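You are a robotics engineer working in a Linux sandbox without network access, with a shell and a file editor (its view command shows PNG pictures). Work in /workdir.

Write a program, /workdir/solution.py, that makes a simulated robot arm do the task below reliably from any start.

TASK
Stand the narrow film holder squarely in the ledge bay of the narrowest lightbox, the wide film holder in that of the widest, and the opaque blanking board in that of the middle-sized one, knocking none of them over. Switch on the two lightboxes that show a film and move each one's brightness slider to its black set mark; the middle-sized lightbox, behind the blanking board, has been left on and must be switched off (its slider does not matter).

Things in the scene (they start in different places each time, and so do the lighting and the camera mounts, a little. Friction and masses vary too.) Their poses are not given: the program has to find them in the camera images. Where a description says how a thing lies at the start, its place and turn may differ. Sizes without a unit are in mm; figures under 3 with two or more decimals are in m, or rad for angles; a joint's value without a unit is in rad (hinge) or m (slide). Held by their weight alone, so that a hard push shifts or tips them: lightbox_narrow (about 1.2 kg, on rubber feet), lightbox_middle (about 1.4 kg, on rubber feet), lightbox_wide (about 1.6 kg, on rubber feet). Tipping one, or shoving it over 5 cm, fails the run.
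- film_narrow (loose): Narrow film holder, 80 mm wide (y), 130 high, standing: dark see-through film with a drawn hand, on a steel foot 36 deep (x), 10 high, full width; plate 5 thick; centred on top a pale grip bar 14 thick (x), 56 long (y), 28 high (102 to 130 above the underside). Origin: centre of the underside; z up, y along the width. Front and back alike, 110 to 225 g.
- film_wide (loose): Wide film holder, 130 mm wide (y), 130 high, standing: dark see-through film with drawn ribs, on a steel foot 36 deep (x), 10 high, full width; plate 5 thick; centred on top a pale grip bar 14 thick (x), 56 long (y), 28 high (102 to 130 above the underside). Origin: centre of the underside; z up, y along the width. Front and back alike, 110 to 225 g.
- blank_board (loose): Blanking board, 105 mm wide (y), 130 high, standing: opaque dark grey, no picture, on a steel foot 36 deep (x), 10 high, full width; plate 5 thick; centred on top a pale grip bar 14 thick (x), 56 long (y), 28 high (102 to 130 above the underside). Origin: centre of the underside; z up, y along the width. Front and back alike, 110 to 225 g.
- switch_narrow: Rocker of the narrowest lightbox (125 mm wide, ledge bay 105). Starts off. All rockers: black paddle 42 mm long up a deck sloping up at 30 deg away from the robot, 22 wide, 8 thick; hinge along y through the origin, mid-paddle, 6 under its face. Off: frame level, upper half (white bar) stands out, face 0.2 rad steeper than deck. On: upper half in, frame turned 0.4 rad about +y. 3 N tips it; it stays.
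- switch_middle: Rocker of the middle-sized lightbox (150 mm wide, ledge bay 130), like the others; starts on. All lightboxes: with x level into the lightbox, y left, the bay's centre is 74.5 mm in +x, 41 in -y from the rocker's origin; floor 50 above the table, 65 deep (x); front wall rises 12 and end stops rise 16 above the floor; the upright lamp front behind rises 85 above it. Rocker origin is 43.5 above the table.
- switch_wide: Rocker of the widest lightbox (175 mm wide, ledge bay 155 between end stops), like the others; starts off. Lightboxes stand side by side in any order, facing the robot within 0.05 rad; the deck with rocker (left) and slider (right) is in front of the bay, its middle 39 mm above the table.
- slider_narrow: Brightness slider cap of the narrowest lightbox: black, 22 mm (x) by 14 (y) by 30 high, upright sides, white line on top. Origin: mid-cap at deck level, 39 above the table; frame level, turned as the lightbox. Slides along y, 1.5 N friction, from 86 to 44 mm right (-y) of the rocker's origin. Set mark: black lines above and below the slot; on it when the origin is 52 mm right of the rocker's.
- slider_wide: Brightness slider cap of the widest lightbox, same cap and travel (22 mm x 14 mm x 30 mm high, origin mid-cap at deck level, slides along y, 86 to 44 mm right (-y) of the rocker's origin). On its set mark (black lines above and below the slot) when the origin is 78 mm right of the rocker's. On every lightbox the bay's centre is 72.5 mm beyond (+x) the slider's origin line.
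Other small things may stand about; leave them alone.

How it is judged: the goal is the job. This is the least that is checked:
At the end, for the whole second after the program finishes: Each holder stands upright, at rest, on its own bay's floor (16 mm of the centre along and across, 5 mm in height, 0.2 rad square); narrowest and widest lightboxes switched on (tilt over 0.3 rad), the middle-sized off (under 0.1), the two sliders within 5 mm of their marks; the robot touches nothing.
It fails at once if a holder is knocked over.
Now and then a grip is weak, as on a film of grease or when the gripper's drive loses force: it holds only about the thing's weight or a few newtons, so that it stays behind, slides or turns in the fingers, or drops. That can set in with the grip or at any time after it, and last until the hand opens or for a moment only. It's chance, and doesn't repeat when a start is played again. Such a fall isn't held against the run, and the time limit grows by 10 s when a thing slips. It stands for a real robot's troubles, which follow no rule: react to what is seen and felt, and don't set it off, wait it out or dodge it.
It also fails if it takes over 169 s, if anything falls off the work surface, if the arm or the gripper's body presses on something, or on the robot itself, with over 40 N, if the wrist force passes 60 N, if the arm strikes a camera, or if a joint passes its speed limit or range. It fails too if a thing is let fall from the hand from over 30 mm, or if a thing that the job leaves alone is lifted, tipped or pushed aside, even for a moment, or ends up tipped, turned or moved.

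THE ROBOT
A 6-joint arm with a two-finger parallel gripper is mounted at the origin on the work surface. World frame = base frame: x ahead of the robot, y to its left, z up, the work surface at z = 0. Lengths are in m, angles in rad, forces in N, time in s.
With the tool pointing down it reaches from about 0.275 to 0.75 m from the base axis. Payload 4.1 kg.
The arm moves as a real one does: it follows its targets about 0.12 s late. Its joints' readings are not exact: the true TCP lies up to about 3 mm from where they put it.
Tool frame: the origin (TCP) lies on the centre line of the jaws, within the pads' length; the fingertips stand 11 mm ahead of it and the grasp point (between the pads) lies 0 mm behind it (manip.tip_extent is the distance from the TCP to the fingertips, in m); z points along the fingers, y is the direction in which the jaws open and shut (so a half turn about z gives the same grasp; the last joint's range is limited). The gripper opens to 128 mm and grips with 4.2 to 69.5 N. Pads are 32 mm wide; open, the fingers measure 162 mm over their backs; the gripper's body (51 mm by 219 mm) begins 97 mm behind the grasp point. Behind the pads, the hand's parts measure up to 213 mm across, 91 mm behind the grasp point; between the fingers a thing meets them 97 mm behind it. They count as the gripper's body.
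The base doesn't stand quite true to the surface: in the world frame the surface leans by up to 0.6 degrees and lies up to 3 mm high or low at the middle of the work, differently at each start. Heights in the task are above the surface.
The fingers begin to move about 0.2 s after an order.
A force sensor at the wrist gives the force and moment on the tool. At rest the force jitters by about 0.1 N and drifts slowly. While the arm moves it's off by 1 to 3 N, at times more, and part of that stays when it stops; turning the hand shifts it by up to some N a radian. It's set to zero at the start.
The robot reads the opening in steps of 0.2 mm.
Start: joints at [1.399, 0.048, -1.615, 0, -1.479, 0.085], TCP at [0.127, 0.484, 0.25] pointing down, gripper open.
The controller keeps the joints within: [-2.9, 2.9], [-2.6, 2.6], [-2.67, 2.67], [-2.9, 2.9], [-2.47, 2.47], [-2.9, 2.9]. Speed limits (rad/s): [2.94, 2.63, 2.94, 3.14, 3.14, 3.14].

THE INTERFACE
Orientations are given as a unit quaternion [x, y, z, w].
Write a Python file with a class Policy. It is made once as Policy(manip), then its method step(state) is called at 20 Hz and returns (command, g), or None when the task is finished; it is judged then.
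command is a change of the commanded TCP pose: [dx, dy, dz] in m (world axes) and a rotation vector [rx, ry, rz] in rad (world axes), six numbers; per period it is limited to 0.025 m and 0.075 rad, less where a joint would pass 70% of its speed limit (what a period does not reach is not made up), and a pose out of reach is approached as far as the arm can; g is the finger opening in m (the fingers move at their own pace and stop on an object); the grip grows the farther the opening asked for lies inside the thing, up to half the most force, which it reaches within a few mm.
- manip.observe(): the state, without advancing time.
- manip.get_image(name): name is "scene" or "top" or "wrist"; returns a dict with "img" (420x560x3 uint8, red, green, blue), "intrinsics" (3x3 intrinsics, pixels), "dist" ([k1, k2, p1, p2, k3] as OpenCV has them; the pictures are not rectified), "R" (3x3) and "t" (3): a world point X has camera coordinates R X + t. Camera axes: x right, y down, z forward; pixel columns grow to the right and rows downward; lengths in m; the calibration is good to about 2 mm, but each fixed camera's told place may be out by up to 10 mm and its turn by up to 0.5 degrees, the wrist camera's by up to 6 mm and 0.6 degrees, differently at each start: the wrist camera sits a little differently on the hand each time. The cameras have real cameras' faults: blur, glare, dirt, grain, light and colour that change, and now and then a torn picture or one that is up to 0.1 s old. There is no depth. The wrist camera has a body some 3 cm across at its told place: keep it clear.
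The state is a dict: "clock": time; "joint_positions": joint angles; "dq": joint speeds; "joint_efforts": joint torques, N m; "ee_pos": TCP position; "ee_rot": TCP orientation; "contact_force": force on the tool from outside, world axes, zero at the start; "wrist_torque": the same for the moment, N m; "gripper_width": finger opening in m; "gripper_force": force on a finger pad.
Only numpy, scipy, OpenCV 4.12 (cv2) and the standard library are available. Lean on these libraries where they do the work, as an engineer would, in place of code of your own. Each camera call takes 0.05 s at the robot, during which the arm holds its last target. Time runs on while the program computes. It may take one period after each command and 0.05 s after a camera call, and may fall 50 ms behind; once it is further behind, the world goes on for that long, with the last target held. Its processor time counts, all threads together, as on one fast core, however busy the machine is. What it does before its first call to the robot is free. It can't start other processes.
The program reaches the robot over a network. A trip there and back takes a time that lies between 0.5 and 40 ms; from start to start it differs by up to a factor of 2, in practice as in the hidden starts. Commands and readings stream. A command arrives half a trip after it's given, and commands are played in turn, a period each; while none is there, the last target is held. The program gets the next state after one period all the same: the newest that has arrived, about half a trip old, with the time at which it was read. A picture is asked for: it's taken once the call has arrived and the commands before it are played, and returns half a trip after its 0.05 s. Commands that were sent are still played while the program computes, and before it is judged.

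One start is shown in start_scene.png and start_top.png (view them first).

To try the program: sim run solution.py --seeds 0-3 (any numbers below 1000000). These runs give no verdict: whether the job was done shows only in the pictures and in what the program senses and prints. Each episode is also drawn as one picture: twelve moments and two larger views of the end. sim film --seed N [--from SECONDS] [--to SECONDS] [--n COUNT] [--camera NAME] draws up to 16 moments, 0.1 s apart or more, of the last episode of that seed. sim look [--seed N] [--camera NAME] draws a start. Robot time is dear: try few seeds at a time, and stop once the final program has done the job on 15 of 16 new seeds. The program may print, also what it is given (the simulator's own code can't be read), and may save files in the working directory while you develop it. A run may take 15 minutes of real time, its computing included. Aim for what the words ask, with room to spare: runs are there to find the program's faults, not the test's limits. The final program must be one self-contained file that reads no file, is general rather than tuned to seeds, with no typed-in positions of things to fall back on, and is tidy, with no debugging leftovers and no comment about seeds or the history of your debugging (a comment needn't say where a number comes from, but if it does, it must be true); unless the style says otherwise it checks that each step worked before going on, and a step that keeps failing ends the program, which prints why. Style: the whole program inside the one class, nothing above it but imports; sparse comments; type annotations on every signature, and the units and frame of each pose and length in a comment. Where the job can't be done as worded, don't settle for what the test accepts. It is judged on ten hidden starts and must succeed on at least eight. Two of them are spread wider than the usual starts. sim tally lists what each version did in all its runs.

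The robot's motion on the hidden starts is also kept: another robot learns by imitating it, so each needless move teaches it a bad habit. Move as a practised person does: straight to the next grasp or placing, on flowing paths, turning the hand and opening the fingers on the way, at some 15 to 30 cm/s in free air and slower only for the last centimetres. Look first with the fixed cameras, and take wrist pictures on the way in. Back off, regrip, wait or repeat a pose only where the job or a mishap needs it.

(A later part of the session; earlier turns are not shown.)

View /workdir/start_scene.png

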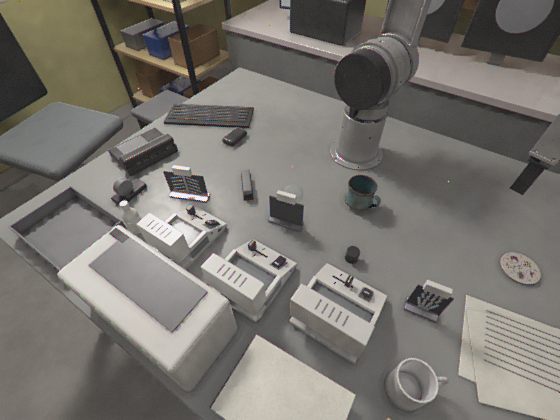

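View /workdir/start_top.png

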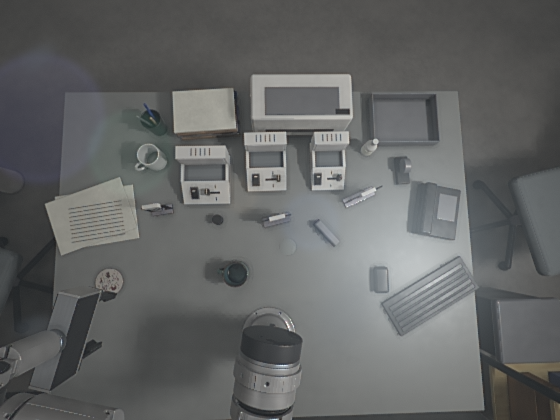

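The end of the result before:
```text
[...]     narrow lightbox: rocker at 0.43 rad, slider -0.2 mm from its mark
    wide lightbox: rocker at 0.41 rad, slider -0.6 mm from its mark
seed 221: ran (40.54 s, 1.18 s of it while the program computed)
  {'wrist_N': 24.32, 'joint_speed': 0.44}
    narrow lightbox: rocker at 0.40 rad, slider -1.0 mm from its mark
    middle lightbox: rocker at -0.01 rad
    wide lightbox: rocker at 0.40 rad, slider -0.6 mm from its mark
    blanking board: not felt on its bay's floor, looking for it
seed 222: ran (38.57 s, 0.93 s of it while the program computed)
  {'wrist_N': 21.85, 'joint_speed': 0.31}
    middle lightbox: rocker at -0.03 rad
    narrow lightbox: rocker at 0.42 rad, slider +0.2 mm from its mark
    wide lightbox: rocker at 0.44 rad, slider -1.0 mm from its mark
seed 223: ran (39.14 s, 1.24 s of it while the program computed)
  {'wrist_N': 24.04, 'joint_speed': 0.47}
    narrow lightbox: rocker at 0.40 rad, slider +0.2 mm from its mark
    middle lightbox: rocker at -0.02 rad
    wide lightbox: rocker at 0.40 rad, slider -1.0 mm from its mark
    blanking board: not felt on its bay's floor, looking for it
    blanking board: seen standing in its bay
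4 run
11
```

```bash
cd /workdir && md5sum solution.py && grep -h -i "drawn\|png" f_2*.txt | head -40; sim tally | tail -30
```

```bash
cd /workdir && cat solution.py
```

```text
dc97cbac8a390527fcf1a592a4a8c97a  solution.py
seed 200 drawn, picture: /workdir/pics/film_53_200.png
seed 201 drawn, picture: /workdir/pics/film_53_201.png
seed 202 drawn, picture: /workdir/pics/film_53_202.png
seed 203 drawn, picture: /workdir/pics/film_53_203.png
seed 204 drawn, picture: /workdir/pics/film_57_204.png
seed 205 drawn, picture: /workdir/pics/film_57_205.png
seed 206 drawn, picture: /workdir/pics/film_57_206.png
seed 207 drawn, picture: /workdir/pics/film_57_207.png
seed 208 drawn, picture: /workdir/pics/film_61_208.png
seed 209 drawn, picture: /workdir/pics/film_61_209.png
seed 210 drawn, picture: /workdir/pics/film_61_210.png
seed 211 drawn, picture: /workdir/pics/film_61_211.png
seed 212 drawn, picture: /workdir/pics/film_65_212.png
seed 213 drawn, picture: /workdir/pics/film_65_213.png
seed 214 drawn, picture: /workdir/pics/film_65_214.png
seed 215 drawn, picture: /workdir/pics/film_65_215.png
seed 216 drawn, picture: /workdir/pics/film_69_216.png
seed 217 drawn, picture: /workdir/pics/film_69_217.png
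seed 218 drawn, picture: /workdir/pics/film_69_218.png
seed 219 drawn, picture: /workdir/pics/film_69_219.png
seed 220 drawn, picture: /workdir/pics/film_73_220.png
seed 221 drawn, picture: /workdir/pics/film_73_221.png
seed 222 drawn, picture: /workdir/pics/film_73_222.png
seed 223 drawn, picture: /workdir/pics/film_73_223.png
versions 1-1: 1 runs
version 2, probe1.py: 3 runs, on seeds 0-2; peak wrist force 2 N, highest fall 0 mm, largest shift of a thing to be left alone 0 mm
version 3, probe2.py: 12 runs, on seeds 3-14; peak wrist force 0 N, highest fall 0 mm, largest shift of a thing to be left alone 0 mm
version 4, dev.py: 1 runs, on seeds 1; peak wrist force 19 N, highest fall 0 mm, largest shift of a thing to be left alone 0 mm
version 5, dev.py: 4 runs, on seeds 0,2-4; peak wrist force 66 N, highest fall 0 mm, largest shift of a thing to be left alone 0 mm
version 6, dev.py: 4 runs, on seeds 0,2-3,5; peak wrist force 26 N, highest fall 0 mm, largest shift of a thing to be left alone 0 mm
version 7, dev.py: 6 runs, on seeds 2,6-10; peak wrist force 27 N, highest fall 0 mm, largest shift of a thing to be left alone 0 mm
version 8, dev2.py: 1 runs, on seeds 11; peak wrist force 26 N, highest fall 8 mm, largest shift of a thing to be left alone 0 mm
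version 9, solution.py: 12 runs, on seeds 100-111; peak wrist force 29 N, highest fall 0 mm, largest shift of a thing to be left alone 0 mm
version 10, dev.py: 3 runs, on seeds 104-105,111; peak wrist force 26 N, highest fall 0 mm, largest shift of a thing to be left alone 0 mm
version 11, dev.py: 2 runs, on seeds 105,108; peak wrist force 26 N, highest fall 0 mm, largest shift of a thing to be left alone 0 mm
version 12, solution.py: 8 runs, on seeds 200-207; peak wrist force 31 N, highest fall 0 mm, largest shift of a thing to be left alone 0 mm
version 13, solution.py as it stands: 16 runs, on seeds 208-223; peak wrist force 28 N, highest fall 0 mm, largest shift of a thing to be left alone 0 mm
```

```text
import itertools
from collections import deque
from types import SimpleNamespace
from typing import Any, Generator, Iterable, Optional, Sequence

import cv2
import numpy as np
from scipy.spatial.transform import Rotation


class Policy:
    """Sets the lightboxes' controls from left to right, then stands each holder in its bay.

    Lengths are in m, angles in rad, forces in N, times in s, unless marked mm or px.
    A hand pose is (x, y, z, yaw) of the TCP in the world frame, tool pointing down, yaw the
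    heading of the tool's x axis. A thing's pose is (x, y, yaw) in the world frame, on the table.
    Lightbox frame: origin on the table under the bay's centre, x into the box, y left, z up.
    Holder frame: origin at the centre of the underside, y along the width, z up.
    """

    Act = Generator[tuple, None, Any]

    NAMES = ("narrow lightbox", "middle lightbox", "wide lightbox",
             "narrow film holder", "blanking board", "wide film holder")
    BOXES, HOLDERS = (0, 1, 2), (3, 4, 5)  # holder k + 3 belongs in lightbox k
    WIDTH = (0.125, 0.150, 0.175, 0.080, 0.105, 0.130)
    WANT_ON = (True, False, True)
    MARK = (-0.011, -0.024, -0.037)  # y of the set marks, lightbox frame
    ROCKER = np.array([-0.0745, 0.041, 0.0435])  # hinge, lightbox frame
    SLIDER_X, FLOOR = -0.0725, 0.050  # the slot's x and the bay floor's z, lightbox frame

    # Where each part starts in the estimate: the table's height and two slopes, each camera's
    # shift and turn (camera frame), one picture's own shift (world frame), the things' poses.
    TABLE, CAMERA, JITTER, THINGS = 0, {"top": 3, "scene": 9, "wrist": 15}, 21, 24

    PERIOD = 0.05
    SPEED, TURN_RATE = 0.27, 1.2  # in free air, m/s and rad/s
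    GRIP = 0.117  # TCP above a gripped holder's underside
    CARRY = 0.095  # a carried holder's underside above the table; clears the slider caps even if it slides
    OVER_DECK = 0.095  # TCP above the table when moving over the controls
    OVER_HOLDERS = 0.166  # TCP above the table when passing holders that stand on it
    TRIES = 4

    class Stuck(Exception):
        """A step keeps failing."""

    def __init__(self, manip: Any) -> None:
        cv2.setNumThreads(1)
        self.manip = manip
        self.models = [self._lightbox_model(k) for k in self.BOXES] + [self._holder_model(k) for k in self.HOLDERS]
        self.rocker, self.cap = self._rocker_model(), self._cap_model()
        self.foot, self.fingers = self._foot_model(), self._finger_model()
        self.estimate, self.covariance = np.zeros(self.THINGS + 18), np.eye(self.THINGS + 18)
        self.height = [0.0] * 6  # of each thing's origin above the table
        self.mount = (np.eye(3), np.zeros(3))  # tool frame to wrist-camera frame, as told
        self.states: deque = deque(maxlen=4)
        # The command is a moving average of a lead pose that runs along straight legs.
        self.blend = np.hanning(11)[1:-1] / np.hanning(11).sum()
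        self.trail: deque = deque(maxlen=len(self.blend))
        self.lead, self.command, self.opening = np.zeros(4), np.zeros(4), 0.128
        self.job = self._job()

    def step(self, state: dict) -> Optional[tuple]:
        self.states.append(state)
        try:
            return next(self.job, None)
        except self.Stuck as reason:
            print(f"Giving up: {reason}")
            return None

    # ---- edge models ----

    def _edges(self, lines: Iterable[tuple], solids: Sequence[tuple], pitch: float) -> SimpleNamespace:
        """Samples lines (from, to, towards the brighter side, signed, two face normals); input in mm.

        A line with face normals shows only as an outline. Solids are (low, high) corners that hide lines.
        """
        rows = []
        for start, end, bright, signed, normal_a, normal_b in lines:
            span = np.subtract(end, start)
            length = np.linalg.norm(span)
            count = max(1, round(length / pitch))
            for share in (np.arange(count) + 0.5) / count:
                rows.append([*(start + share * span) / 1000, *span / length, *bright, *normal_a, *normal_b, signed])
        table = np.array(rows)
        return SimpleNamespace(points=table[:, 0:3], along=table[:, 3:6], bright=table[:, 6:9],
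                               faces=table[:, 9:15].reshape(-1, 2, 3), signed=table[:, 15] > 0,
                               solids=np.reshape(solids, (-1, 2, 3)) / 1000)

    def _patch(self, corners: Sequence[Sequence[float]], shade: int, sides: Sequence[int] = (0, 1, 2, 3)) -> list:
        """Sides of a flat quadrilateral (mm) that is brighter (1) or darker (-1) than its surroundings."""
        quad, zero = np.array(corners, float), np.zeros(3)
        return [(quad[i], quad[(i + 1) % 4], shade * self._unit(quad.mean(0) - (quad[i] + quad[(i + 1) % 4]) / 2),
                 True, zero, zero) for i in sides]

    def _block(self, low: Sequence[float], high: Sequence[float], shade: int) -> list:
        """Outline of a block (mm) that is brighter (1), darker (-1) or either (0)."""
        ends, axes, lines = np.array([low, high], float), np.eye(3), []
        for axis, side_a, side_b in itertools.product(range(3), (0, 1), (0, 1)):
            a, b = (axis + 1) % 3, (axis + 2) % 3
            line = ends.copy()
            line[:, a], line[:, b] = ends[side_a, a], ends[side_b, b]
            normal_a, normal_b = axes[a] * (2 * side_a - 1), axes[b] * (2 * side_b - 1)
            lines.append((*line, -(shade or 1) * (normal_a + normal_b), shade != 0, normal_a, normal_b))
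        return lines

    def _lightbox_model(self, box: int) -> SimpleNamespace:
        """The fixed edges of a lightbox, written in mm in its frame."""
        def level(x0: float, x1: float, y0: float, y1: float, z: float) -> list:
            return [(x0, y0, z), (x0, y1, z), (x1, y1, z), (x1, y0, z)]

        def deck(x0: float, x1: float, y0: float, y1: float) -> list:
            return [(x, y, 39 + (x + 72.5) * np.tan(np.pi / 6)) for x, y, _ in level(x0, x1, y0, y1, 0)]

        half, mark = 500 * self.WIDTH[box], 1000 * self.MARK[box]
        lines = self._patch(deck(-111.5, -33.5, -half, half), 1, (0, 1, 3))
        lines += self._patch(deck(-94, -51, 26, 56), -1)
        lines += self._patch(deck(-76, -69, -52.5, 4.5), -1)
        for x in (-100, -57):
            lines += self._patch(deck(x, x + 12, mark - 1.5, mark + 1.5), -1, (1, 3))
        for y in (-half, half - 10):
            lines += self._patch(level(-32.5, 32.5, y, y + 10, 66), 1, (1, 3))
        lines += self._patch(level(-32.5, 32.5, 10 - half, half - 10, 62), -1, (0,))
        lines += self._patch(level(-32.5, 32.5, 10 - half, half - 10, 50), -1, (2,))
        lines += self._patch(level(32.5, 77.5, -half, half, 135), 1, (1, 2, 3))
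        for y in range(-32, 33, 16):
            lines += self._patch(level(43, 68, y - 2, y + 2, 135), -1, (1, 3))
        return self._edges(lines, [((32.5, -half, 50), (77.5, half, 135))], 7)

    def _holder_model(self, holder: int) -> SimpleNamespace:
        """Grip bar, plate and foot, written in mm in the holder's frame."""
        half = 500 * self.WIDTH[holder]
        solids = [((-7, -28, 102), (7, 28, 130)), ((-2.5, -half, 10), (2.5, half, 104)),
                  ((-18, -half, 0), (18, half, 10))]
        lines = [line for solid, shade in zip(solids, (1, -1, 0)) for line in self._block(*solid, shade)]
        return self._edges(lines, solids, 6)

    def _paddle(self, tilt: float, points: Sequence) -> np.ndarray:
        """Points given as (up the paddle, left, out of its face) from the hinge, in the lightbox frame."""
        cos, sin = np.cos(np.pi / 6 + 0.2 - tilt), np.sin(np.pi / 6 + 0.2 - tilt)
        return self.ROCKER + points @ np.array([[cos, 0, sin], [0, 1, 0], [-sin, 0, cos]])

    def _rocker_model(self) -> SimpleNamespace:
        """The half-tipped paddle's white bar, written in mm in the lightbox frame."""
        bar = np.array([(11, -6, 6), (11, 6, 6), (15.6, 6, 6), (15.6, -6, 6)])
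        return self._edges(self._patch(1000 * self._paddle(0.2, bar / 1000), 1, (0, 2)), [], 2)

    def _cap_model(self) -> SimpleNamespace:
        """The white line on a slider cap at y = 0, written in mm in the lightbox frame."""
        line = [(-81, -1.2, 69), (-81, 1.2, 69), (-64, 1.2, 69), (-64, -1.2, 69)]
        return self._edges(self._patch(line, 1, (1, 3)), [], 2)

    def _foot_model(self) -> SimpleNamespace:
        """The end of a held holder's pale foot, put at x = 0, written in mm in the tool frame."""
        def strip(x: float, y0: float, y1: float) -> list:
            return [(0, y0, 107), (0, y1, 107), (x, y1, 107), (x, y0, 107)]

        lines = self._patch(strip(-9, -16, -7), 1, (0,)) + self._patch(strip(-9, 7, 16), 1, (0,))
        lines += self._patch(strip(-9, -17.5, 17.5), 1, (1, 3))
        lines += self._patch(strip(9, -17.5, 17.5), -1, (1, 3))  # counts against sides that run on
        return self._edges(lines, [], 1)

    def _finger_model(self) -> SimpleNamespace:
        """The wide-open fingers' tips and backs on the camera's side, written in mm in the tool frame."""
        lines = []
        for side in (-1, 1):
            pad = [(13.5, side * (64 + y), z) for y, z in ((1, 11), (8.5, 11), (8.5, 0), (1, 0))]
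            back = [(14.7, side * (64 + y), z) for y, z in ((9.5, 11), (15.5, 11), (16.6, -35), (9.5, -35))]
            lines += self._patch(pad, -1, (0,)) + self._patch(back, -1, (0, 1))
        return self._edges(lines, [], 2)

    # ---- geometry ----

    @staticmethod
    def _unit(vectors: np.ndarray) -> np.ndarray:
        return vectors / (np.linalg.norm(vectors, axis=-1, keepdims=True) + 1e-12)

    @staticmethod
    def _turn(yaw: float) -> np.ndarray:
        cos, sin = np.cos(yaw), np.sin(yaw)
        return np.array([[cos, -sin, 0], [sin, cos, 0], [0, 0, 1]])

    def _pose(self, thing: int) -> np.ndarray:
        """The estimated (x, y, yaw), world frame; writing to it changes the estimate."""
        return self.estimate[self.THINGS + 3 * thing:][:3]

    def _table(self, xy: np.ndarray) -> np.ndarray:
        """World z of the table under world points."""
        height, slope_x, slope_y = self.estimate[self.TABLE:][:3]
        return height + slope_x * (xy[..., 0] - 0.5) + slope_y * xy[..., 1]

    def _frame(self, pose: np.ndarray, height: float = 0.0) -> tuple:
        """Rotation and world origin of a thing standing on the table, or at a height above it."""
        _, slope_x, slope_y = self.estimate[self.TABLE:][:3]
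        lean = np.array([[1, 0, -slope_x], [0, 1, -slope_y], [slope_x, slope_y, 1]])
        return lean @ self._turn(pose[2]), np.array([pose[0], pose[1], self._table(pose) + height])

    def _extrinsics(self, view: SimpleNamespace) -> tuple:
        """The corrected world-to-camera rotation and translation."""
        error = self.estimate[self.CAMERA[view.name]:][:6]
        turn = cv2.Rodrigues(error[3:])[0]
        jitter = self.estimate[self.JITTER:][:3] * (view.name == "wrist")
        return turn @ view.R, turn @ (view.t + view.R @ jitter) + error[:3]

    def _hand_frame(self, view: SimpleNamespace) -> tuple:
        """Rotation and world origin of the tool when a wrist picture was taken."""
        mount_r, mount_t = self.mount
        return view.R.T @ mount_r, view.R.T @ (mount_t - view.t) - self.estimate[self.JITTER:][:3]

    def _pixels(self, view: SimpleNamespace, points: np.ndarray) -> np.ndarray:
        """Camera-frame points to px, without the Jacobians that cv2.projectPoints always computes."""
        x, y = np.clip(points[..., :2] / points[..., 2:], -1.4, 1.4).T
        k1, k2, p1, p2, k3 = view.dist
        r2 = x * x + y * y
        radial = 1 + r2 * (k1 + r2 * (k2 + r2 * k3)) + 2 * (p1 * y + p2 * x)
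        return np.array([view.K[0, 0] * (x * radial + p2 * r2) + view.K[0, 2],
                         view.K[1, 1] * (y * radial + p1 * r2) + view.K[1, 2]]).T

    def _project(self, view: SimpleNamespace, model: SimpleNamespace, frame: tuple,
                 masked: bool = True) -> SimpleNamespace:
        """The visible edge points: px, normals towards the brighter side, and px per m of world shift."""
        rotation, origin = frame
        cam_r, cam_t = self._extrinsics(view)
        rays = rotation.T @ (-cam_r.T @ cam_t - origin) - model.points
        facing = np.einsum("nfk,nk->nf", model.faces, rays)
        shown = facing[:, 0] * facing[:, 1] <= 0
        for low, high in model.solids:
            near, far = (low + 3e-4 - model.points) / rays, (high - 3e-4 - model.points) / rays
            shown &= np.maximum(np.minimum(near, far).max(1), 0) > np.maximum(near, far).min(1)
        world = model.points[shown] @ rotation.T + origin
        camera = world @ cam_r.T + cam_t
        nudged = self._pixels(view, camera + 1e-4 * np.vstack([np.zeros(3), cam_r.T])[:, None])
        pixels, flow = nudged[0], np.moveaxis(nudged[1:] - nudged[0], 0, 2) / 1e-4
        along = np.einsum("nik,nk->ni", flow, model.along[shown] @ rotation.T)
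        bright = np.einsum("nik,nk->ni", flow, model.bright[shown] @ rotation.T)
        normals = self._unit(along[:, ::-1] * (1, -1))
        normals *= np.sign((normals * bright).sum(1, keepdims=True))
        keep = np.linalg.norm(along, axis=1) > 0.3 * np.linalg.norm(flow[:, 0], axis=1)
        if masked and len(pixels):
            keep &= self._sample(view.free, pixels[None])[0] > 0.99
        return SimpleNamespace(pixels=pixels[keep], normals=normals[keep], flow=flow[keep], world=world[keep],
                               camera=camera[keep], signed=model.signed[shown][keep])

    # ---- pictures ----

    @staticmethod
    def _sample(image: np.ndarray, pixels: np.ndarray) -> np.ndarray:
        return cv2.remap(image, np.ascontiguousarray(pixels, np.float32), None, cv2.INTER_LINEAR)

    def _view(self, name: str, shots: Sequence[dict]) -> SimpleNamespace:
        """Gradients of a picture, or of the median of several, with its calibration."""
        greys = [cv2.cvtColor(shot["img"], cv2.COLOR_RGB2GRAY).astype(np.float32) for shot in shots]
        grey = greys[0] if len(greys) == 1 else np.median([g * (greys[0].mean() / g.mean()) for g in greys], axis=0)
        smooth = cv2.GaussianBlur(grey, (3, 3), 0.6)
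        dx, dy = (cv2.Scharr(smooth, cv2.CV_32F, *order, scale=1 / 32) for order in ((1, 0), (0, 1)))
        size = cv2.magnitude(dx, dy)
        floor = 2 * float(np.median(size[::4, ::4])) + 0.5 + 0.015 * cv2.blur(grey, (15, 15))
        scale = 1 / cv2.magnitude(size, floor)
        free = np.zeros_like(grey)
        free[3:-3, 3:-3] = 1
        return SimpleNamespace(name=name, grey=grey, free=free, gradient=cv2.merge([dx / floor, dy / floor]),
                               direction=cv2.merge([dx * scale, dy * scale]), K=shots[0]["intrinsics"],
                               dist=shots[0]["dist"], R=shots[0]["R"], t=shots[0]["t"])

    def _wrist_view(self, shot: dict, openings: Sequence[float], velocity: np.ndarray) -> SimpleNamespace:
< truncated lines 266-643 >
... + self.HOLDERS).seen:
                return
            yield from self._wait(0.2)
        raise self.Stuck(f"the wrist camera does not show the {self.NAMES[box]}")

    def _press_rocker(self, box: int, force: float) -> Act:
        """Tips the paddle until its stop is felt; friction would leave it half way."""
        self.opening = 0.0
        goal = self._over_rocker(box, self.OVER_DECK)
        if np.linalg.norm(goal[:2] - self.lead[:2]) > 0.03:
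            holders = [(holder, self._pose(holder)) for holder in self.HOLDERS]
            corner = self._route(self.lead[[0, 1, 3]], goal[[0, 1, 3]], 0.05, holders)[1]
            if corner is None:
                yield from self._rise(self.OVER_HOLDERS)
                yield from self._go(self._over_rocker(box, self.OVER_HOLDERS))
            else:
                yield from self._follow([np.append(corner, goal[2]), goal], goal[3])
        yield from self._go(goal, 0.15)
        yield from self._go(self._press_point(box, -0.012), 0.09)
        yield from self._go(self._press_point(box, -0.003), 0.04)
        yield from self._push(self._press_point(box, 0.007), 0.015, force)

    def _move_slider(self, box: int, cap_y: float) -> Act:
        """Pinches the cap lightly at its y (lightbox frame) and takes it to the mark."""
        def pinch(y: float, height: float = 0.068) -> np.ndarray:  # TCP y and z, lightbox frame
            return self._at(box, (self.SLIDER_X, y, height))

        self.opening = 0.028
        yield from self._go(pinch(cap_y, self.OVER_DECK), 0.2)
        blocked = yield from self._push(pinch(cap_y), 0.055, 8, 0.1)
        if not blocked and (yield from self._squeeze(0.0136)) < 0.017:
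            play = 0.0008 * np.sign(self.MARK[box] - cap_y)
            yield from self._push(pinch(self.MARK[box] + play), 0.07, 20, 0.4)
            # Play in the joints can leave the cap a few mm short, so check before letting go.
            cap_y = self._read_slider(self._look(box), box)
            if cap_y is not None and 0.0015 < abs(self.MARK[box] - cap_y) < 0.008:
                rest = self._turn(self.lead[3]) @ (0, self.MARK[box] - cap_y, 0)
                yield from self._push(self.lead + np.append(rest, 0), 0.05, 20, 0.25)
        yield from self._release(0.028)

    def _inspect(self, box: int, rocker: bool, slider: bool) -> Act:
        """Reads (tilt, cap y) while lifting off, and again from higher up if a wanted one is not seen."""
        for height in (self.OVER_DECK, 0.11, 0.13, 0.15, 0.18, 0.21):
            yield from self._rise(height, 0.15)
            view = self._look(box, self.BOXES)
            tilt, cap_y = self._read_rocker(view, box), self._read_slider(view, box)
            if (tilt is not None or not rocker) and (cap_y is not None or not slider):
                return tilt, cap_y
            yield from self._wait(0.2)
        raise self.Stuck(f"cannot see the controls of the {self.NAMES[box]}")

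    def _set_controls(self, box: int) -> Act:
        lit, switched, cap_y = self.WANT_ON[box], False, self.MARK[box]
        for attempt in range(self.TRIES):
            if not switched:
                yield from self._press_rocker(box, 11 + 3 * attempt)
                self.opening = 0.028 * lit
            if lit and attempt == 0:
                _, cap_y = yield from self._inspect(box, False, True)
            if lit and abs(cap_y - self.MARK[box]) > 0.003:
                yield from self._rise(self.OVER_DECK)
                yield from self._move_slider(box, cap_y)
            tilt, cap_y = yield from self._inspect(box, True, lit)
            switched = tilt > 0.335 if lit else tilt < 0.065
            if switched and (not lit or abs(cap_y - self.MARK[box]) <= 0.003):
                slider = f", slider {1000 * (cap_y - self.MARK[box]):+.1f} mm from its mark" if lit else ""
                print(f"{self.NAMES[box]}: rocker at {tilt:.2f} rad{slider}")
                return
        raise self.Stuck(f"the controls of the {self.NAMES[box]} will not go where they should")

    # ---- the holders ----

    def _way_to_bay(self, holder: int, poses: dict) -> tuple:
        """The route to the front of a holder's bay, given every holder's pose."""
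        gate = self._at(holder - 3, (-0.045, 0, 0))[[0, 1, 3]]
        others = [(other, pose) for other, pose in poses.items() if other != holder]
        return self._route(poses[holder], gate, self.WIDTH[holder], others)

    def _turns(self, holder: int) -> list:
        """The quarter turns from the holder's yaw at which the last joint can both pick and place it."""
        poses = self._pose(holder), self._pose(holder - 3)
        offset = 0.085  # the base joint's lead over the TCP's bearing; the last joint is base joint less hand yaw
        return [turn for turn in (-np.pi / 2, np.pi / 2)
                if all(abs(np.arctan2(y, x) + offset - yaw - turn) < 2.75 for x, y, yaw in poses)]

    def _plan(self, start: np.ndarray) -> list:
        """The quickest order of (holder, hand turn) from a hand pose."""
        plans = []
        for order in itertools.permutations(self.HOLDERS):
            poses, carrying = {holder: self._pose(holder) for holder in self.HOLDERS}, 0.0
            for holder in order:
                carrying += self._way_to_bay(holder, poses)[0] / self.SPEED
                poses[holder] = self._pose(holder - 3)
            for turns in itertools.product(*map(self._turns, order)):
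                hand, seconds = start, carrying
                for holder, turn in zip(order, turns):
                    change = self._at(holder, (0, 0, 0), turn) - hand
                    seconds += np.hypot(np.linalg.norm(change[:2]) / self.SPEED, change[3] / self.TURN_RATE)
                    hand = self._at(holder - 3, (0, 0, 0), turn)
                plans.append((seconds, list(zip(order, turns))))
        return min(plans)[1]

    def _pick(self, holder: int, turn: float) -> Act:
        """Grips the bar across its thickness; returns whether it is between the pads."""
        def above(gap: float) -> np.ndarray:  # gap: TCP over the grip, along the holder's z
            return self._at(holder, (0, 0, self.GRIP + gap), turn)

        self.opening = 0.046
        hover = above(0.055)
        away = self.lead[:2] - hover[:2]
        if np.linalg.norm(away) > 0.02:
            yield from self._rise(self.OVER_HOLDERS + max(self.height))
        shoulder = np.append(hover[:2] + self._unit(away) * min(0.06, np.linalg.norm(away) / 2),
                             max(hover[2], self.lead[2]))
        yield from self._follow([shoulder, hover], hover[3])
        yield from self._go(above(0.03), 0.08)
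        self._look(holder)
        if (yield from self._push(above(0), 0.075, 8, 0.05)):
            return False
        for _ in range(self.TRIES):
            if not 0.012 < (yield from self._squeeze(0.0)) < 0.017:
                return False
            if self.states[-1]["gripper_force"] > 26:
                break
            print(f"{self.NAMES[holder]}: the grip is weak, gripping again")
            yield from self._release(0.026)
        return True

    def _carry(self, holder: int, turn: float) -> Act:
        """Takes the gripped holder to its bay and lowers it; returns whether the floor was felt where it should be."""
        def in_bay(x: float, height: float) -> np.ndarray:  # x and z of the holder's underside, lightbox frame
            return self._at(box, (x, -swing * np.sign(turn), height + self.GRIP), turn)

        box, swing = holder - 3, 0.0
        if self.height[holder]:
            yield from self._rise(0.078 + self.GRIP)
        else:
            corner = self._way_to_bay(holder, {other: self._pose(other) for other in self.HOLDERS})[1]
            gate = in_bay(-0.045, 0.21 if corner is None else self.CARRY)
            yield from self._rise(gate[2] - self._table(gate), 0.18)
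            yield from self._follow([gate] if corner is None else [np.append(corner, gate[2]), gate], gate[3])
            yield from self._go(in_bay(-0.045 if corner is None else 0, self.CARRY), 0.15)
            yield from self._go(in_bay(0, self.CARRY), 0.15)
        for swing in (0.0, 0.014):  # a foot swung over the pale end stop shows only once the hand backs off
            yield from self._go(in_bay(0, 0.078), 0.05)
            seen = self._read_foot(self._look(box), holder, swing + 0.01)
            if seen is not None:
                break
        swing = seen or 0.0
        if np.linalg.norm(in_bay(0, 0.078)[:2] - self.lead[:2]) > 0.004:
            yield from self._go(in_bay(0, 0.078), 0.05)
        if (yield from self._push(in_bay(0, self.FLOOR + 0.005), 0.04, 6, 0)):
            yield from self._wait(0.25)  # met something early: let the force ease, then feel for it slowly
        felt = yield from self._push(in_bay(0, self.FLOOR - 0.006), 0.013, 5)
        return felt and self._hand()[2] - in_bay(0, self.FLOOR)[2] < 0.0055

    def _while_held(self, action: Act) -> Act:
        """Runs an action and returns its result, but stops at once if the fingers close on nothing."""
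        while self.states[-1]["gripper_width"] > 0.011:
            try:
                yield next(action)
            except StopIteration as end:
                return end.value
        self._halt(self.command + (0, 0, max(0.0, self._hand()[2] - self.command[2]), 0))
        return False

    def _find_again(self, wrist: SimpleNamespace, scene: SimpleNamespace, holder: int, place: np.ndarray,
                    reach: float) -> bool:
        """Searches around a pose for the holder standing on the table or in its bay, and notes where it is."""
        def search(centre: np.ndarray, turns: np.ndarray, shifts: np.ndarray, height: float) -> tuple:
            views = [wrist] if height else [wrist, scene]  # the lamp hides the bay from the scene camera
            score, pose = self._search(views, self.models[holder], centre, centre[2] + turns, shifts, height)
            return score + 0.1 * np.exp(-np.sum(np.square((pose - place)[:2] / 0.02))), pose, height

        wide, fine, bay = self._grid(0.016, 0.016, 0.002), self._grid(0.004, 0.004, 0.001), self._pose(holder - 3)
        found = [search(np.append(tile[:2], place[2]), np.arange(-0.75, 0.8, 0.15), wide, 0.0)
                 for tile in place + self._grid(reach, reach, 0.032) if not self._taken(tile[:2], holder)]
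        if np.linalg.norm(place[:2] - bay[:2]) < reach + 0.03:
            found.append(search(bay, np.arange(-0.3, 0.31, 0.1), wide, self.FLOOR))
        found = [search(pose, np.arange(-0.075, 0.08, 0.025), fine, height)
                 for _, pose, height in sorted(found, key=lambda item: -item[0])[:4]]
        score, pose, height = max(found, key=lambda item: item[0], default=(0.0, place, 0.0))
        if score < 0.43:
            return False
        self._put(holder, np.append(pose[:2], self._wrap(pose[2], np.pi)), 0.003)
        self.height[holder] = height
        return True

    def _taken(self, place: np.ndarray, holder: int) -> bool:
        """Whether a world xy lies in a lightbox or at another holder."""
        in_box = (np.all(np.abs(place - self._at(box, (-0.017, 0, 0))[:2]) < (0.095, self.WIDTH[box] / 2))
                  for box in self.BOXES)
        at_other = (np.linalg.norm(place - self._pose(other)[:2]) < 0.035 for other in self.HOLDERS if other != holder)
        return any(in_box) or any(at_other)

    def _recover(self, holder: int, place: np.ndarray) -> Act:
        """Looks from above for a holder that left the hand at a pose (x, y, yaw)."""
        self.opening = 0.07
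        near_bay = np.linalg.norm(place[:2] - self._pose(holder - 3)[:2]) < 0.12
        for height, reach in ((0.185, 0.032), (0.24, 0.096), (0.28, 0.16)):  # TCP above the table, search radius
            height = max(height, self.OVER_HOLDERS + max(max(self.height), near_bay * self.FLOOR))
            yield from self._rise(height)
            back = self._turn(self.lead[3])[:2, 0] * reach / 2
            yield from self._go(np.append(place[:2] - back, self.lead[2:]), 0.2)
            yield from self._wait(0.5)
            wrist = self._wrist_view(self.manip.get_image("wrist"), [self.opening], np.zeros(3))
            if self._find_again(wrist, self._stare("scene"), holder, place, reach):
                return
        raise self.Stuck(f"the {self.NAMES[holder]} slipped and is not standing where it can be seen")

    def _seated(self, holder: int) -> bool:
        """Whether the holder, as last seen, stands squarely on its bay's floor."""
        offset = self._pose(holder) - self._pose(holder - 3)
        return self.height[holder] > 0 and np.abs(offset[:2]).max() < 0.011 and abs(offset[2]) < 0.12

    def _shelve(self, holder: int, turn: float) -> Act:
        for _ in range(self.TRIES + 2):
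            placed = (yield from self._pick(holder, turn)) and (yield from self._while_held(self._carry(holder, turn)))
            place = self._hand()[[0, 1, 3]] - (0, 0, turn)
            yield from self._release(0.046)
            if placed:
                self._put(holder, self._pose(holder - 3), 0.003)
                self.height[holder] = self.FLOOR
                yield from self._rise(self.OVER_HOLDERS + self.FLOOR)
                print(f"{self.NAMES[holder]}: set down on its bay's floor")
                return
            print(f"{self.NAMES[holder]}: not felt on its bay's floor, looking for it")
            yield from self._recover(holder, place)
            if self._seated(holder):
                print(f"{self.NAMES[holder]}: seen standing in its bay")
                return
            turn = min(self._turns(holder), key=lambda option: abs(self._pose(holder)[2] + option - self.lead[3]))
        raise self.Stuck(f"the {self.NAMES[holder]} will not stand in its bay")

    # ---- the job ----

    def _first_look(self) -> None:
        if not any(self._survey([self._stare("top"), self._stare("scene")], least) for least in (0.45, 0.4, 0.33)):
            raise self.Stuck("the fixed cameras do not show three lightboxes and three holders")
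        wrist, state = self._stare("wrist"), self.manip.observe()
        self.mount = wrist.R @ Rotation.from_quat(state["ee_rot"]).as_matrix(), wrist.R @ state["ee_pos"] + wrist.t
        if not (self._sight_fingers(wrist) or self._sight_fingers(self._stare("wrist"))):
            raise self.Stuck("the wrist camera does not show the fingers")
        self.states.append(state)
        self.command = self._hand()
        self._halt(self.command)

    def _job(self) -> Act:
        self._first_look()
        boxes = sorted(self.BOXES, key=lambda box: -self._pose(box)[1])
        plan = self._plan(self._over_rocker(boxes[-1], self.OVER_DECK))
        yield from self._arrive(boxes[0])
        for box in boxes:
            yield from self._set_controls(box)
        for holder, turn in plan:
            yield from self._shelve(holder, turn)
        yield from self._wait(0.6)
```

```bash
cd /workdir && python3 -c "
import cv2,glob,numpy as np
fs=[glob.glob(f'pics/film_*_{s}.png')[-1] for s in range(208,224)]
for k in range(2):
    ims=[]
    for s,f in list(zip(range(208,224),fs))[8*k:8*k+8]:
        im=cv2.imread(f)[675:]
        im=cv2.resize(im,(900,338))
        cv2.putText(im,str(s),(10,60),0,1.2,(0,0,255),3)
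        ims.append(im)
    cv2.imwrite(f'end{k}.png',np.vstack([np.hstack(ims[i:i+2]) for i in range(0,8,2)]))
"; grep -v "^$" f_220-223.txt | head -60
```

View /workdir/end0.png

View /workdir/end1.png

```text
seed 220: ran (38.78 s, 1.2 s of it while the program computed)
  peaks (forces smoothed over 0.04 s; joint_speed as a share of its limit): {'wrist_N': 26.57, 'joint_speed': 0.46}
  printed:
    middle lightbox: rocker at -0.03 rad
    narrow lightbox: rocker at 0.43 rad, slider -0.2 mm from its mark
    wide lightbox: rocker at 0.41 rad, slider -0.6 mm from its mark
    narrow film holder: set down on its bay's floor
    blanking board: set down on its bay's floor
    wide film holder: set down on its bay's floor
seed 221: ran (40.54 s, 1.18 s of it while the program computed)
  peaks (forces smoothed over 0.04 s; joint_speed as a share of its limit): {'wrist_N': 24.32, 'joint_speed': 0.44}
  printed:
    narrow lightbox: rocker at 0.40 rad, slider -1.0 mm from its mark
    middle lightbox: rocker at -0.01 rad
    wide lightbox: rocker at 0.40 rad, slider -0.6 mm from its mark
    wide film holder: set down on its bay's floor
    blanking board: not felt on its bay's floor, looking for it
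    blanking board: set down on its bay's floor
    narrow film holder: set down on its bay's floor
seed 222: ran (38.57 s, 0.93 s of it while the program computed)
  peaks (forces smoothed over 0.04 s; joint_speed as a share of its limit): {'wrist_N': 21.85, 'joint_speed': 0.31}
  printed:
    middle lightbox: rocker at -0.03 rad
    narrow lightbox: rocker at 0.42 rad, slider +0.2 mm from its mark
    wide lightbox: rocker at 0.44 rad, slider -1.0 mm from its mark
    narrow film holder: set down on its bay's floor
    wide film holder: set down on its bay's floor
    blanking board: set down on its bay's floor
seed 223: ran (39.14 s, 1.24 s of it while the program computed)
  peaks (forces smoothed over 0.04 s; joint_speed as a share of its limit): {'wrist_N': 24.04, 'joint_speed': 0.47}
  printed:
    narrow lightbox: rocker at 0.40 rad, slider +0.2 mm from its mark
    middle lightbox: rocker at -0.02 rad
    wide lightbox: rocker at 0.40 rad, slider -1.0 mm from its mark
    blanking board: not felt on its bay's floor, looking for it
    blanking board: seen standing in its bay
    narrow film holder: set down on its bay's floor
    wide film holder: set down on its bay's floor
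seed 220 drawn, picture: /workdir/pics/film_73_220.png
seed 221 drawn, picture: /workdir/pics/film_73_221.png
seed 222 drawn, picture: /workdir/pics/film_73_222.png
seed 223 drawn, picture: /workdir/pics/film_73_223.png
4 run
```

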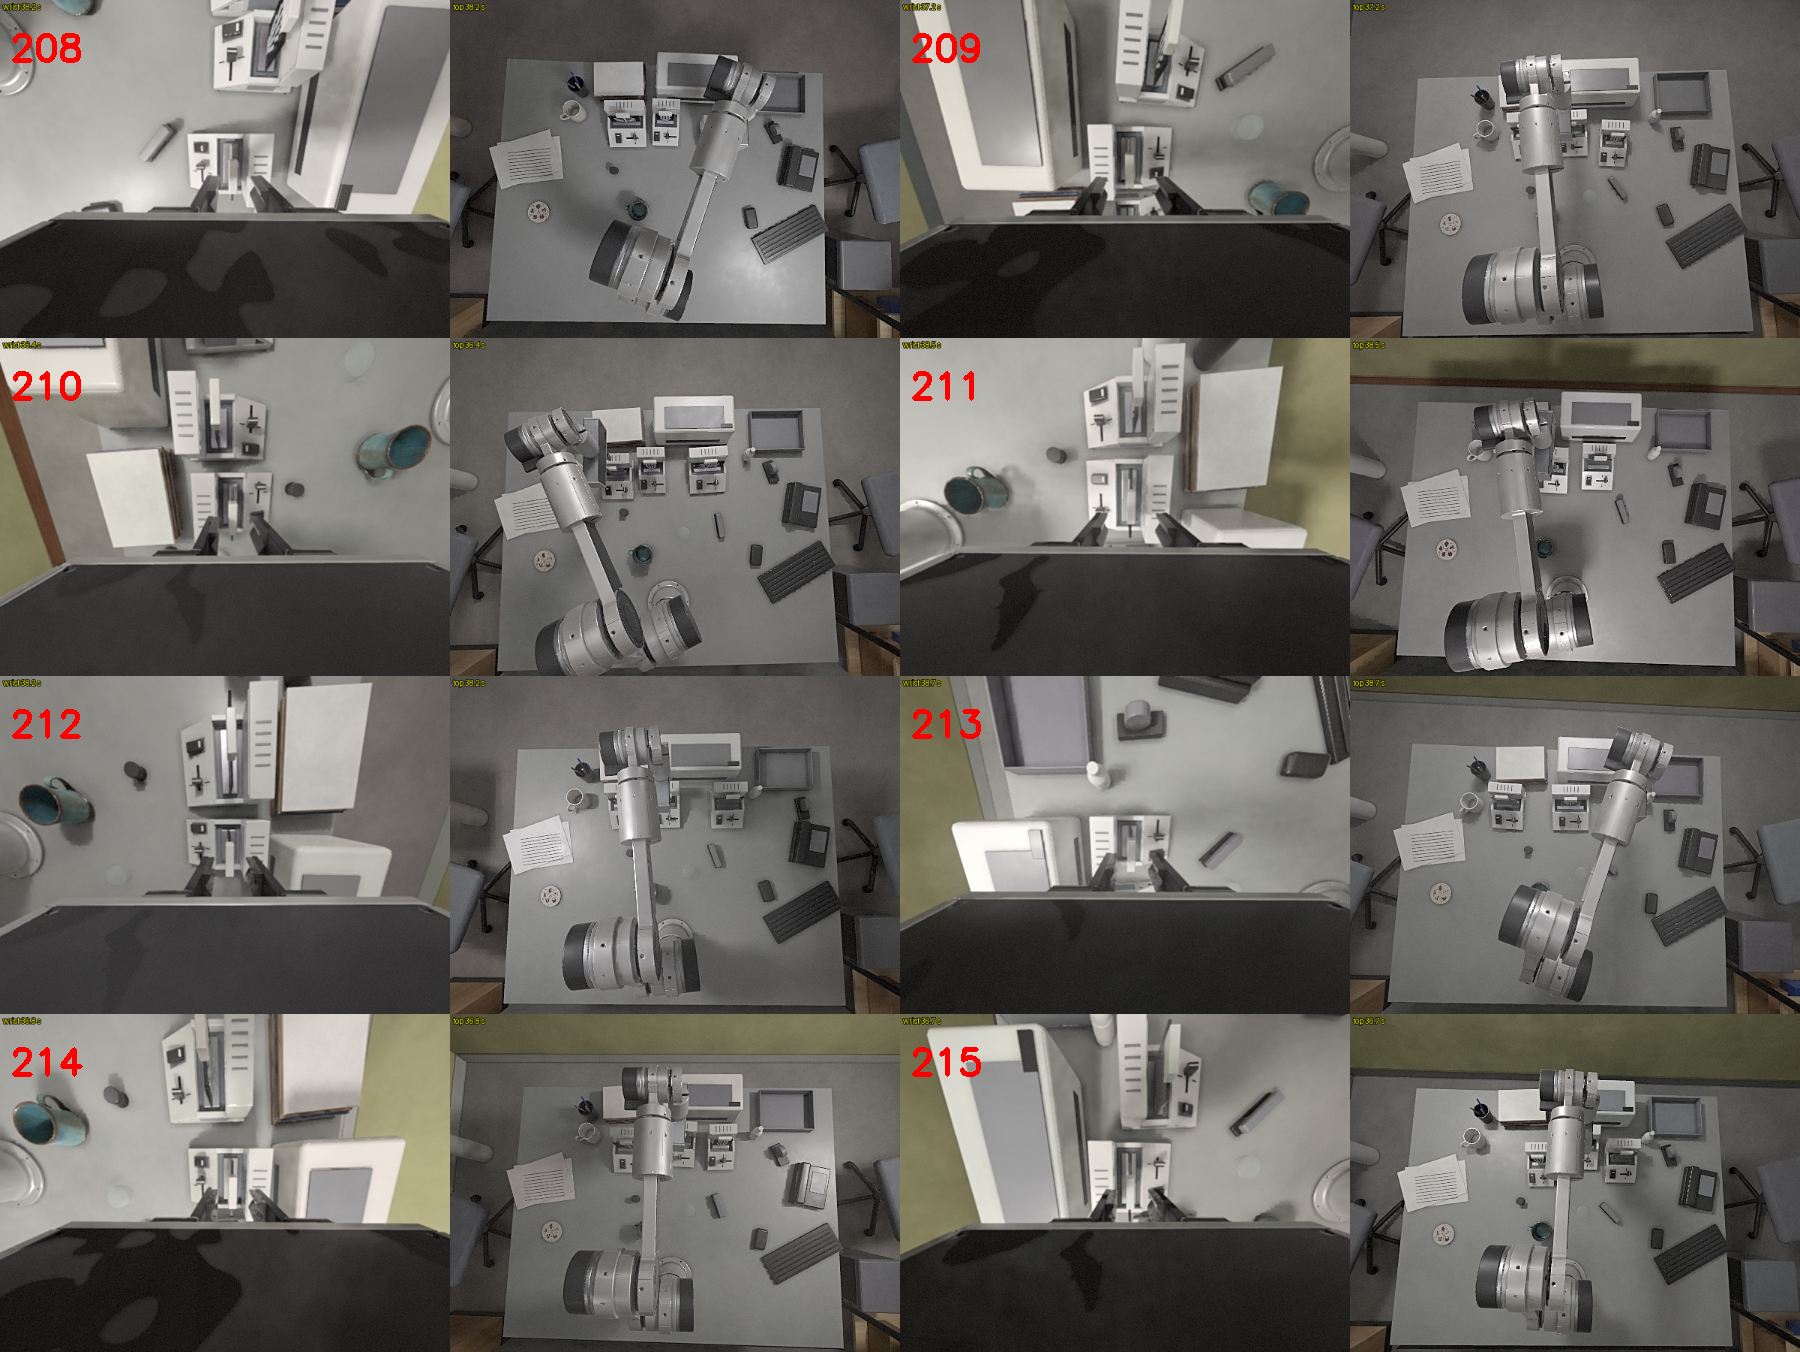

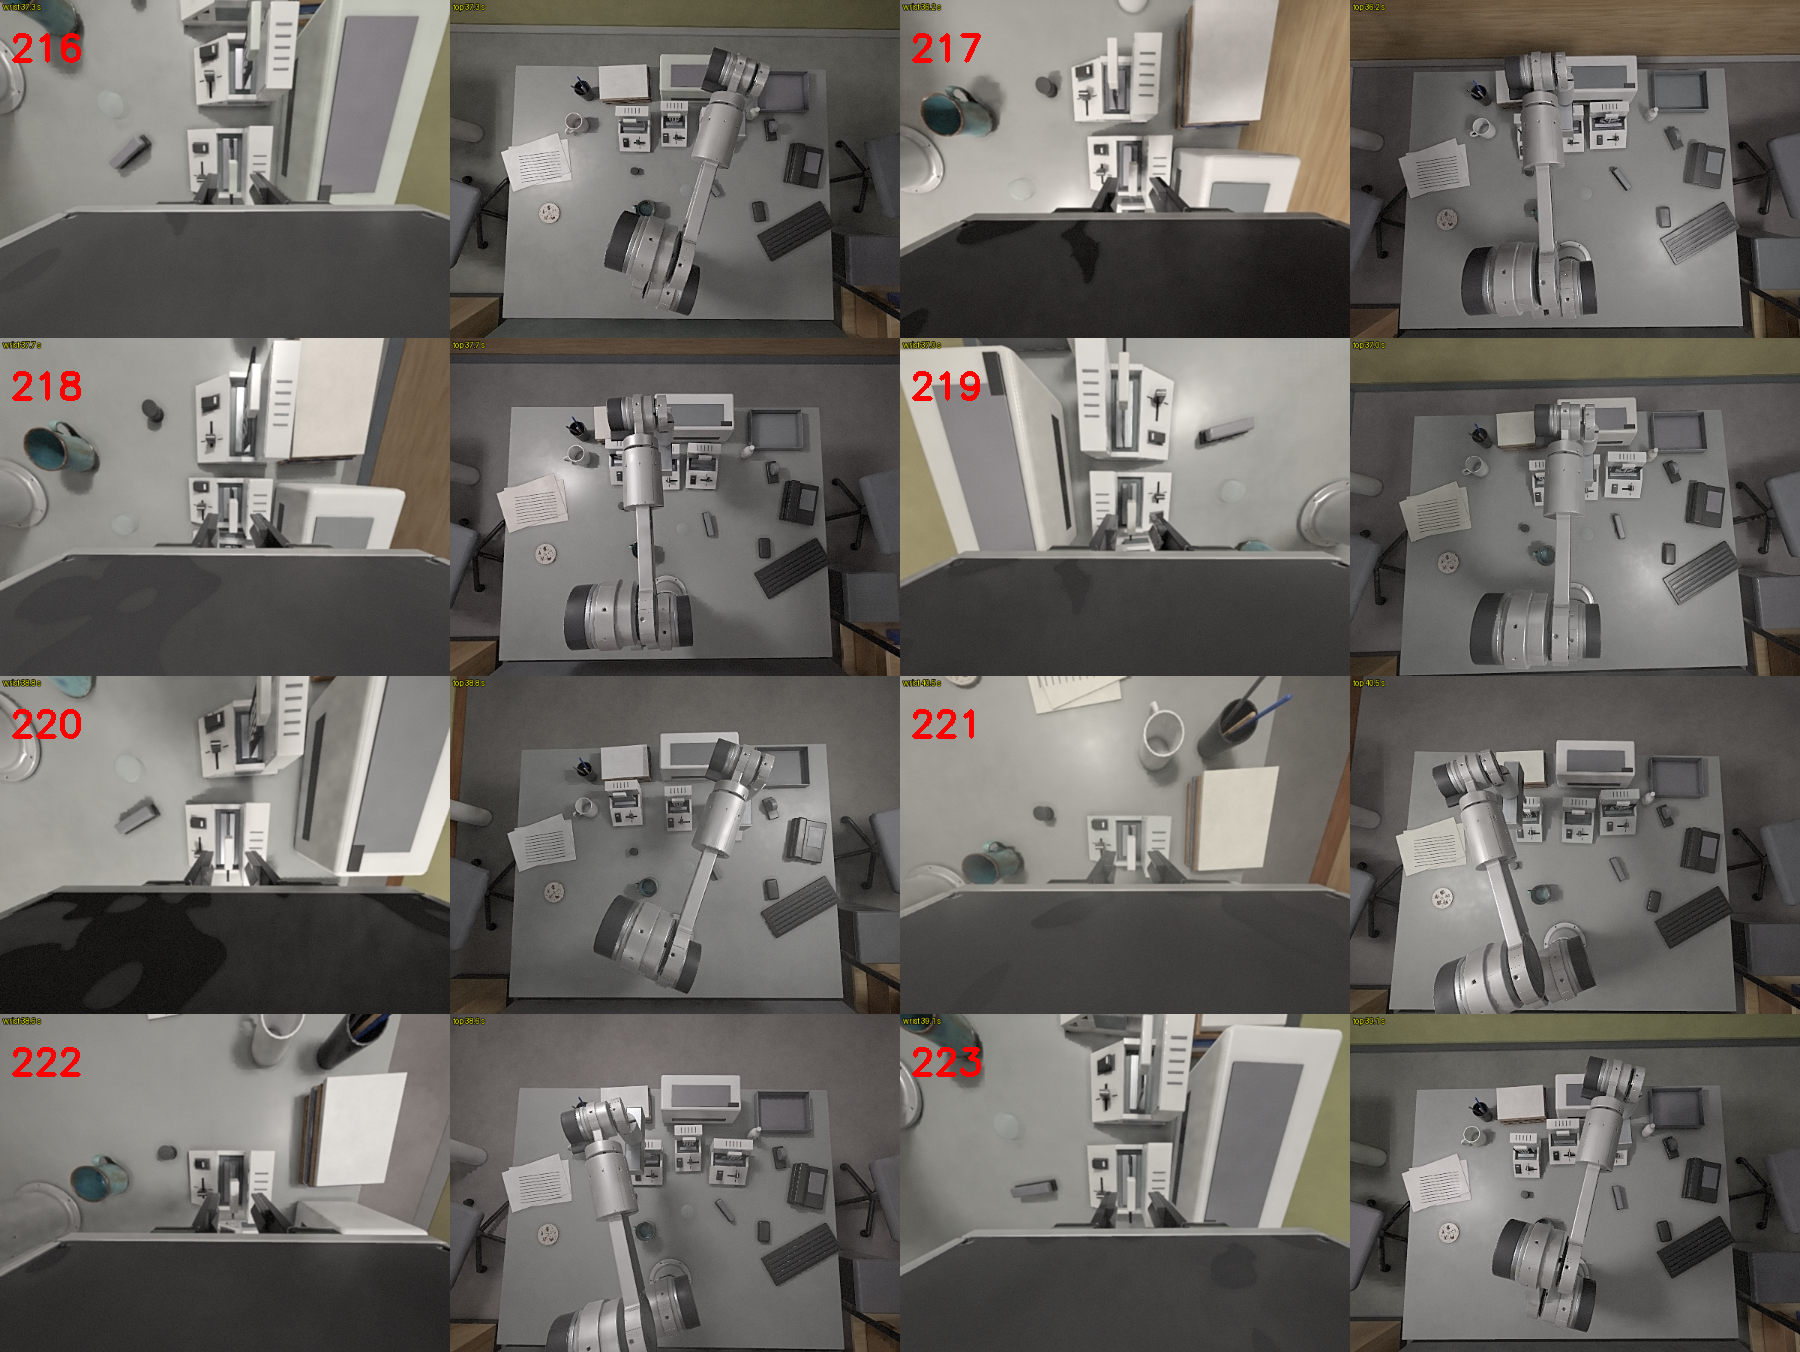

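```bash
cd /workdir && grep -A9 "seed 209: \|seed 211: " f_208-211.txt; sim film --seed 221 --from 23 --to 33 --n 16 --camera scene; sim film --seed 223 --from 19 --to 27 --n 16 --camera wrist
```

```text
seed 209: ran (37.19 s, 1.09 s of it while the program computed)
  peaks (forces smoothed over 0.04 s; joint_speed as a share of its limit): {'wrist_N': 26.06, 'joint_speed': 0.27}
  printed:
    wide lightbox: rocker at 0.40 rad, slider +0.6 mm from its mark
    middle lightbox: rocker at -0.02 rad
    narrow lightbox: rocker at 0.42 rad, slider -0.6 mm from its mark
    narrow film holder: set down on its bay's floor
    wide film holder: set down on its bay's floor
    blanking board: not felt on its bay's floor, looking for it
    blanking board: seen standing in its bay
--
seed 211: ran (38.48 s, 2.18 s of it while the program computed)
  peaks (forces smoothed over 0.04 s; joint_speed as a share of its limit): {'wrist_N': 24.34, 'joint_speed': 0.43}
  printed:
    narrow lightbox: rocker at 0.40 rad, slider -1.0 mm from its mark
    wide lightbox: rocker at 0.41 rad, slider -1.0 mm from its mark
    middle lightbox: rocker at -0.02 rad
    blanking board: set down on its bay's floor
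    narrow film holder: set down on its bay's floor
    wide film holder: not felt on its bay's floor, looking for it
    wide film holder: seen standing in its bay
picture: /workdir/pics/part_5_221.png
picture: /workdir/pics/part_6_223.png
```

View /workdir/pics/part_5_221.png

View /workdir/pics/part_6_223.png

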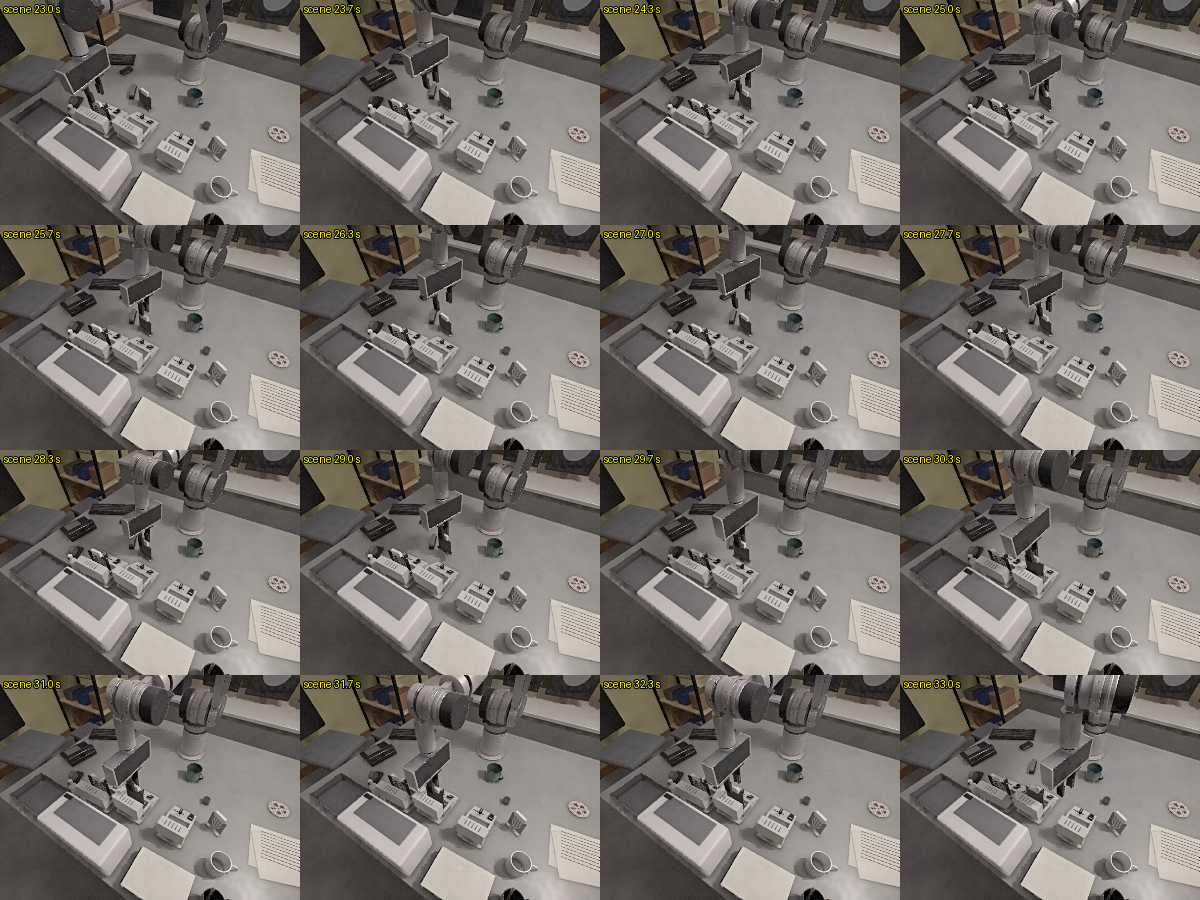

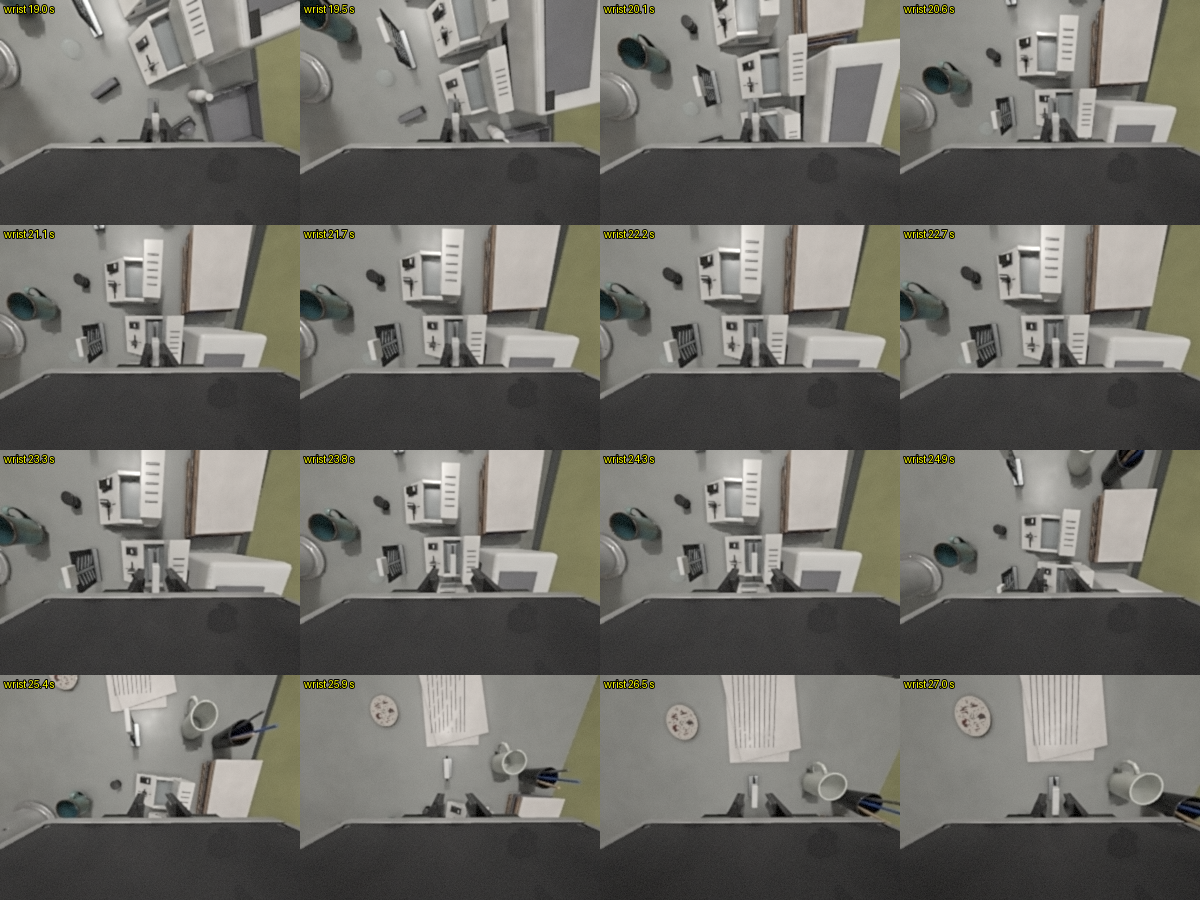

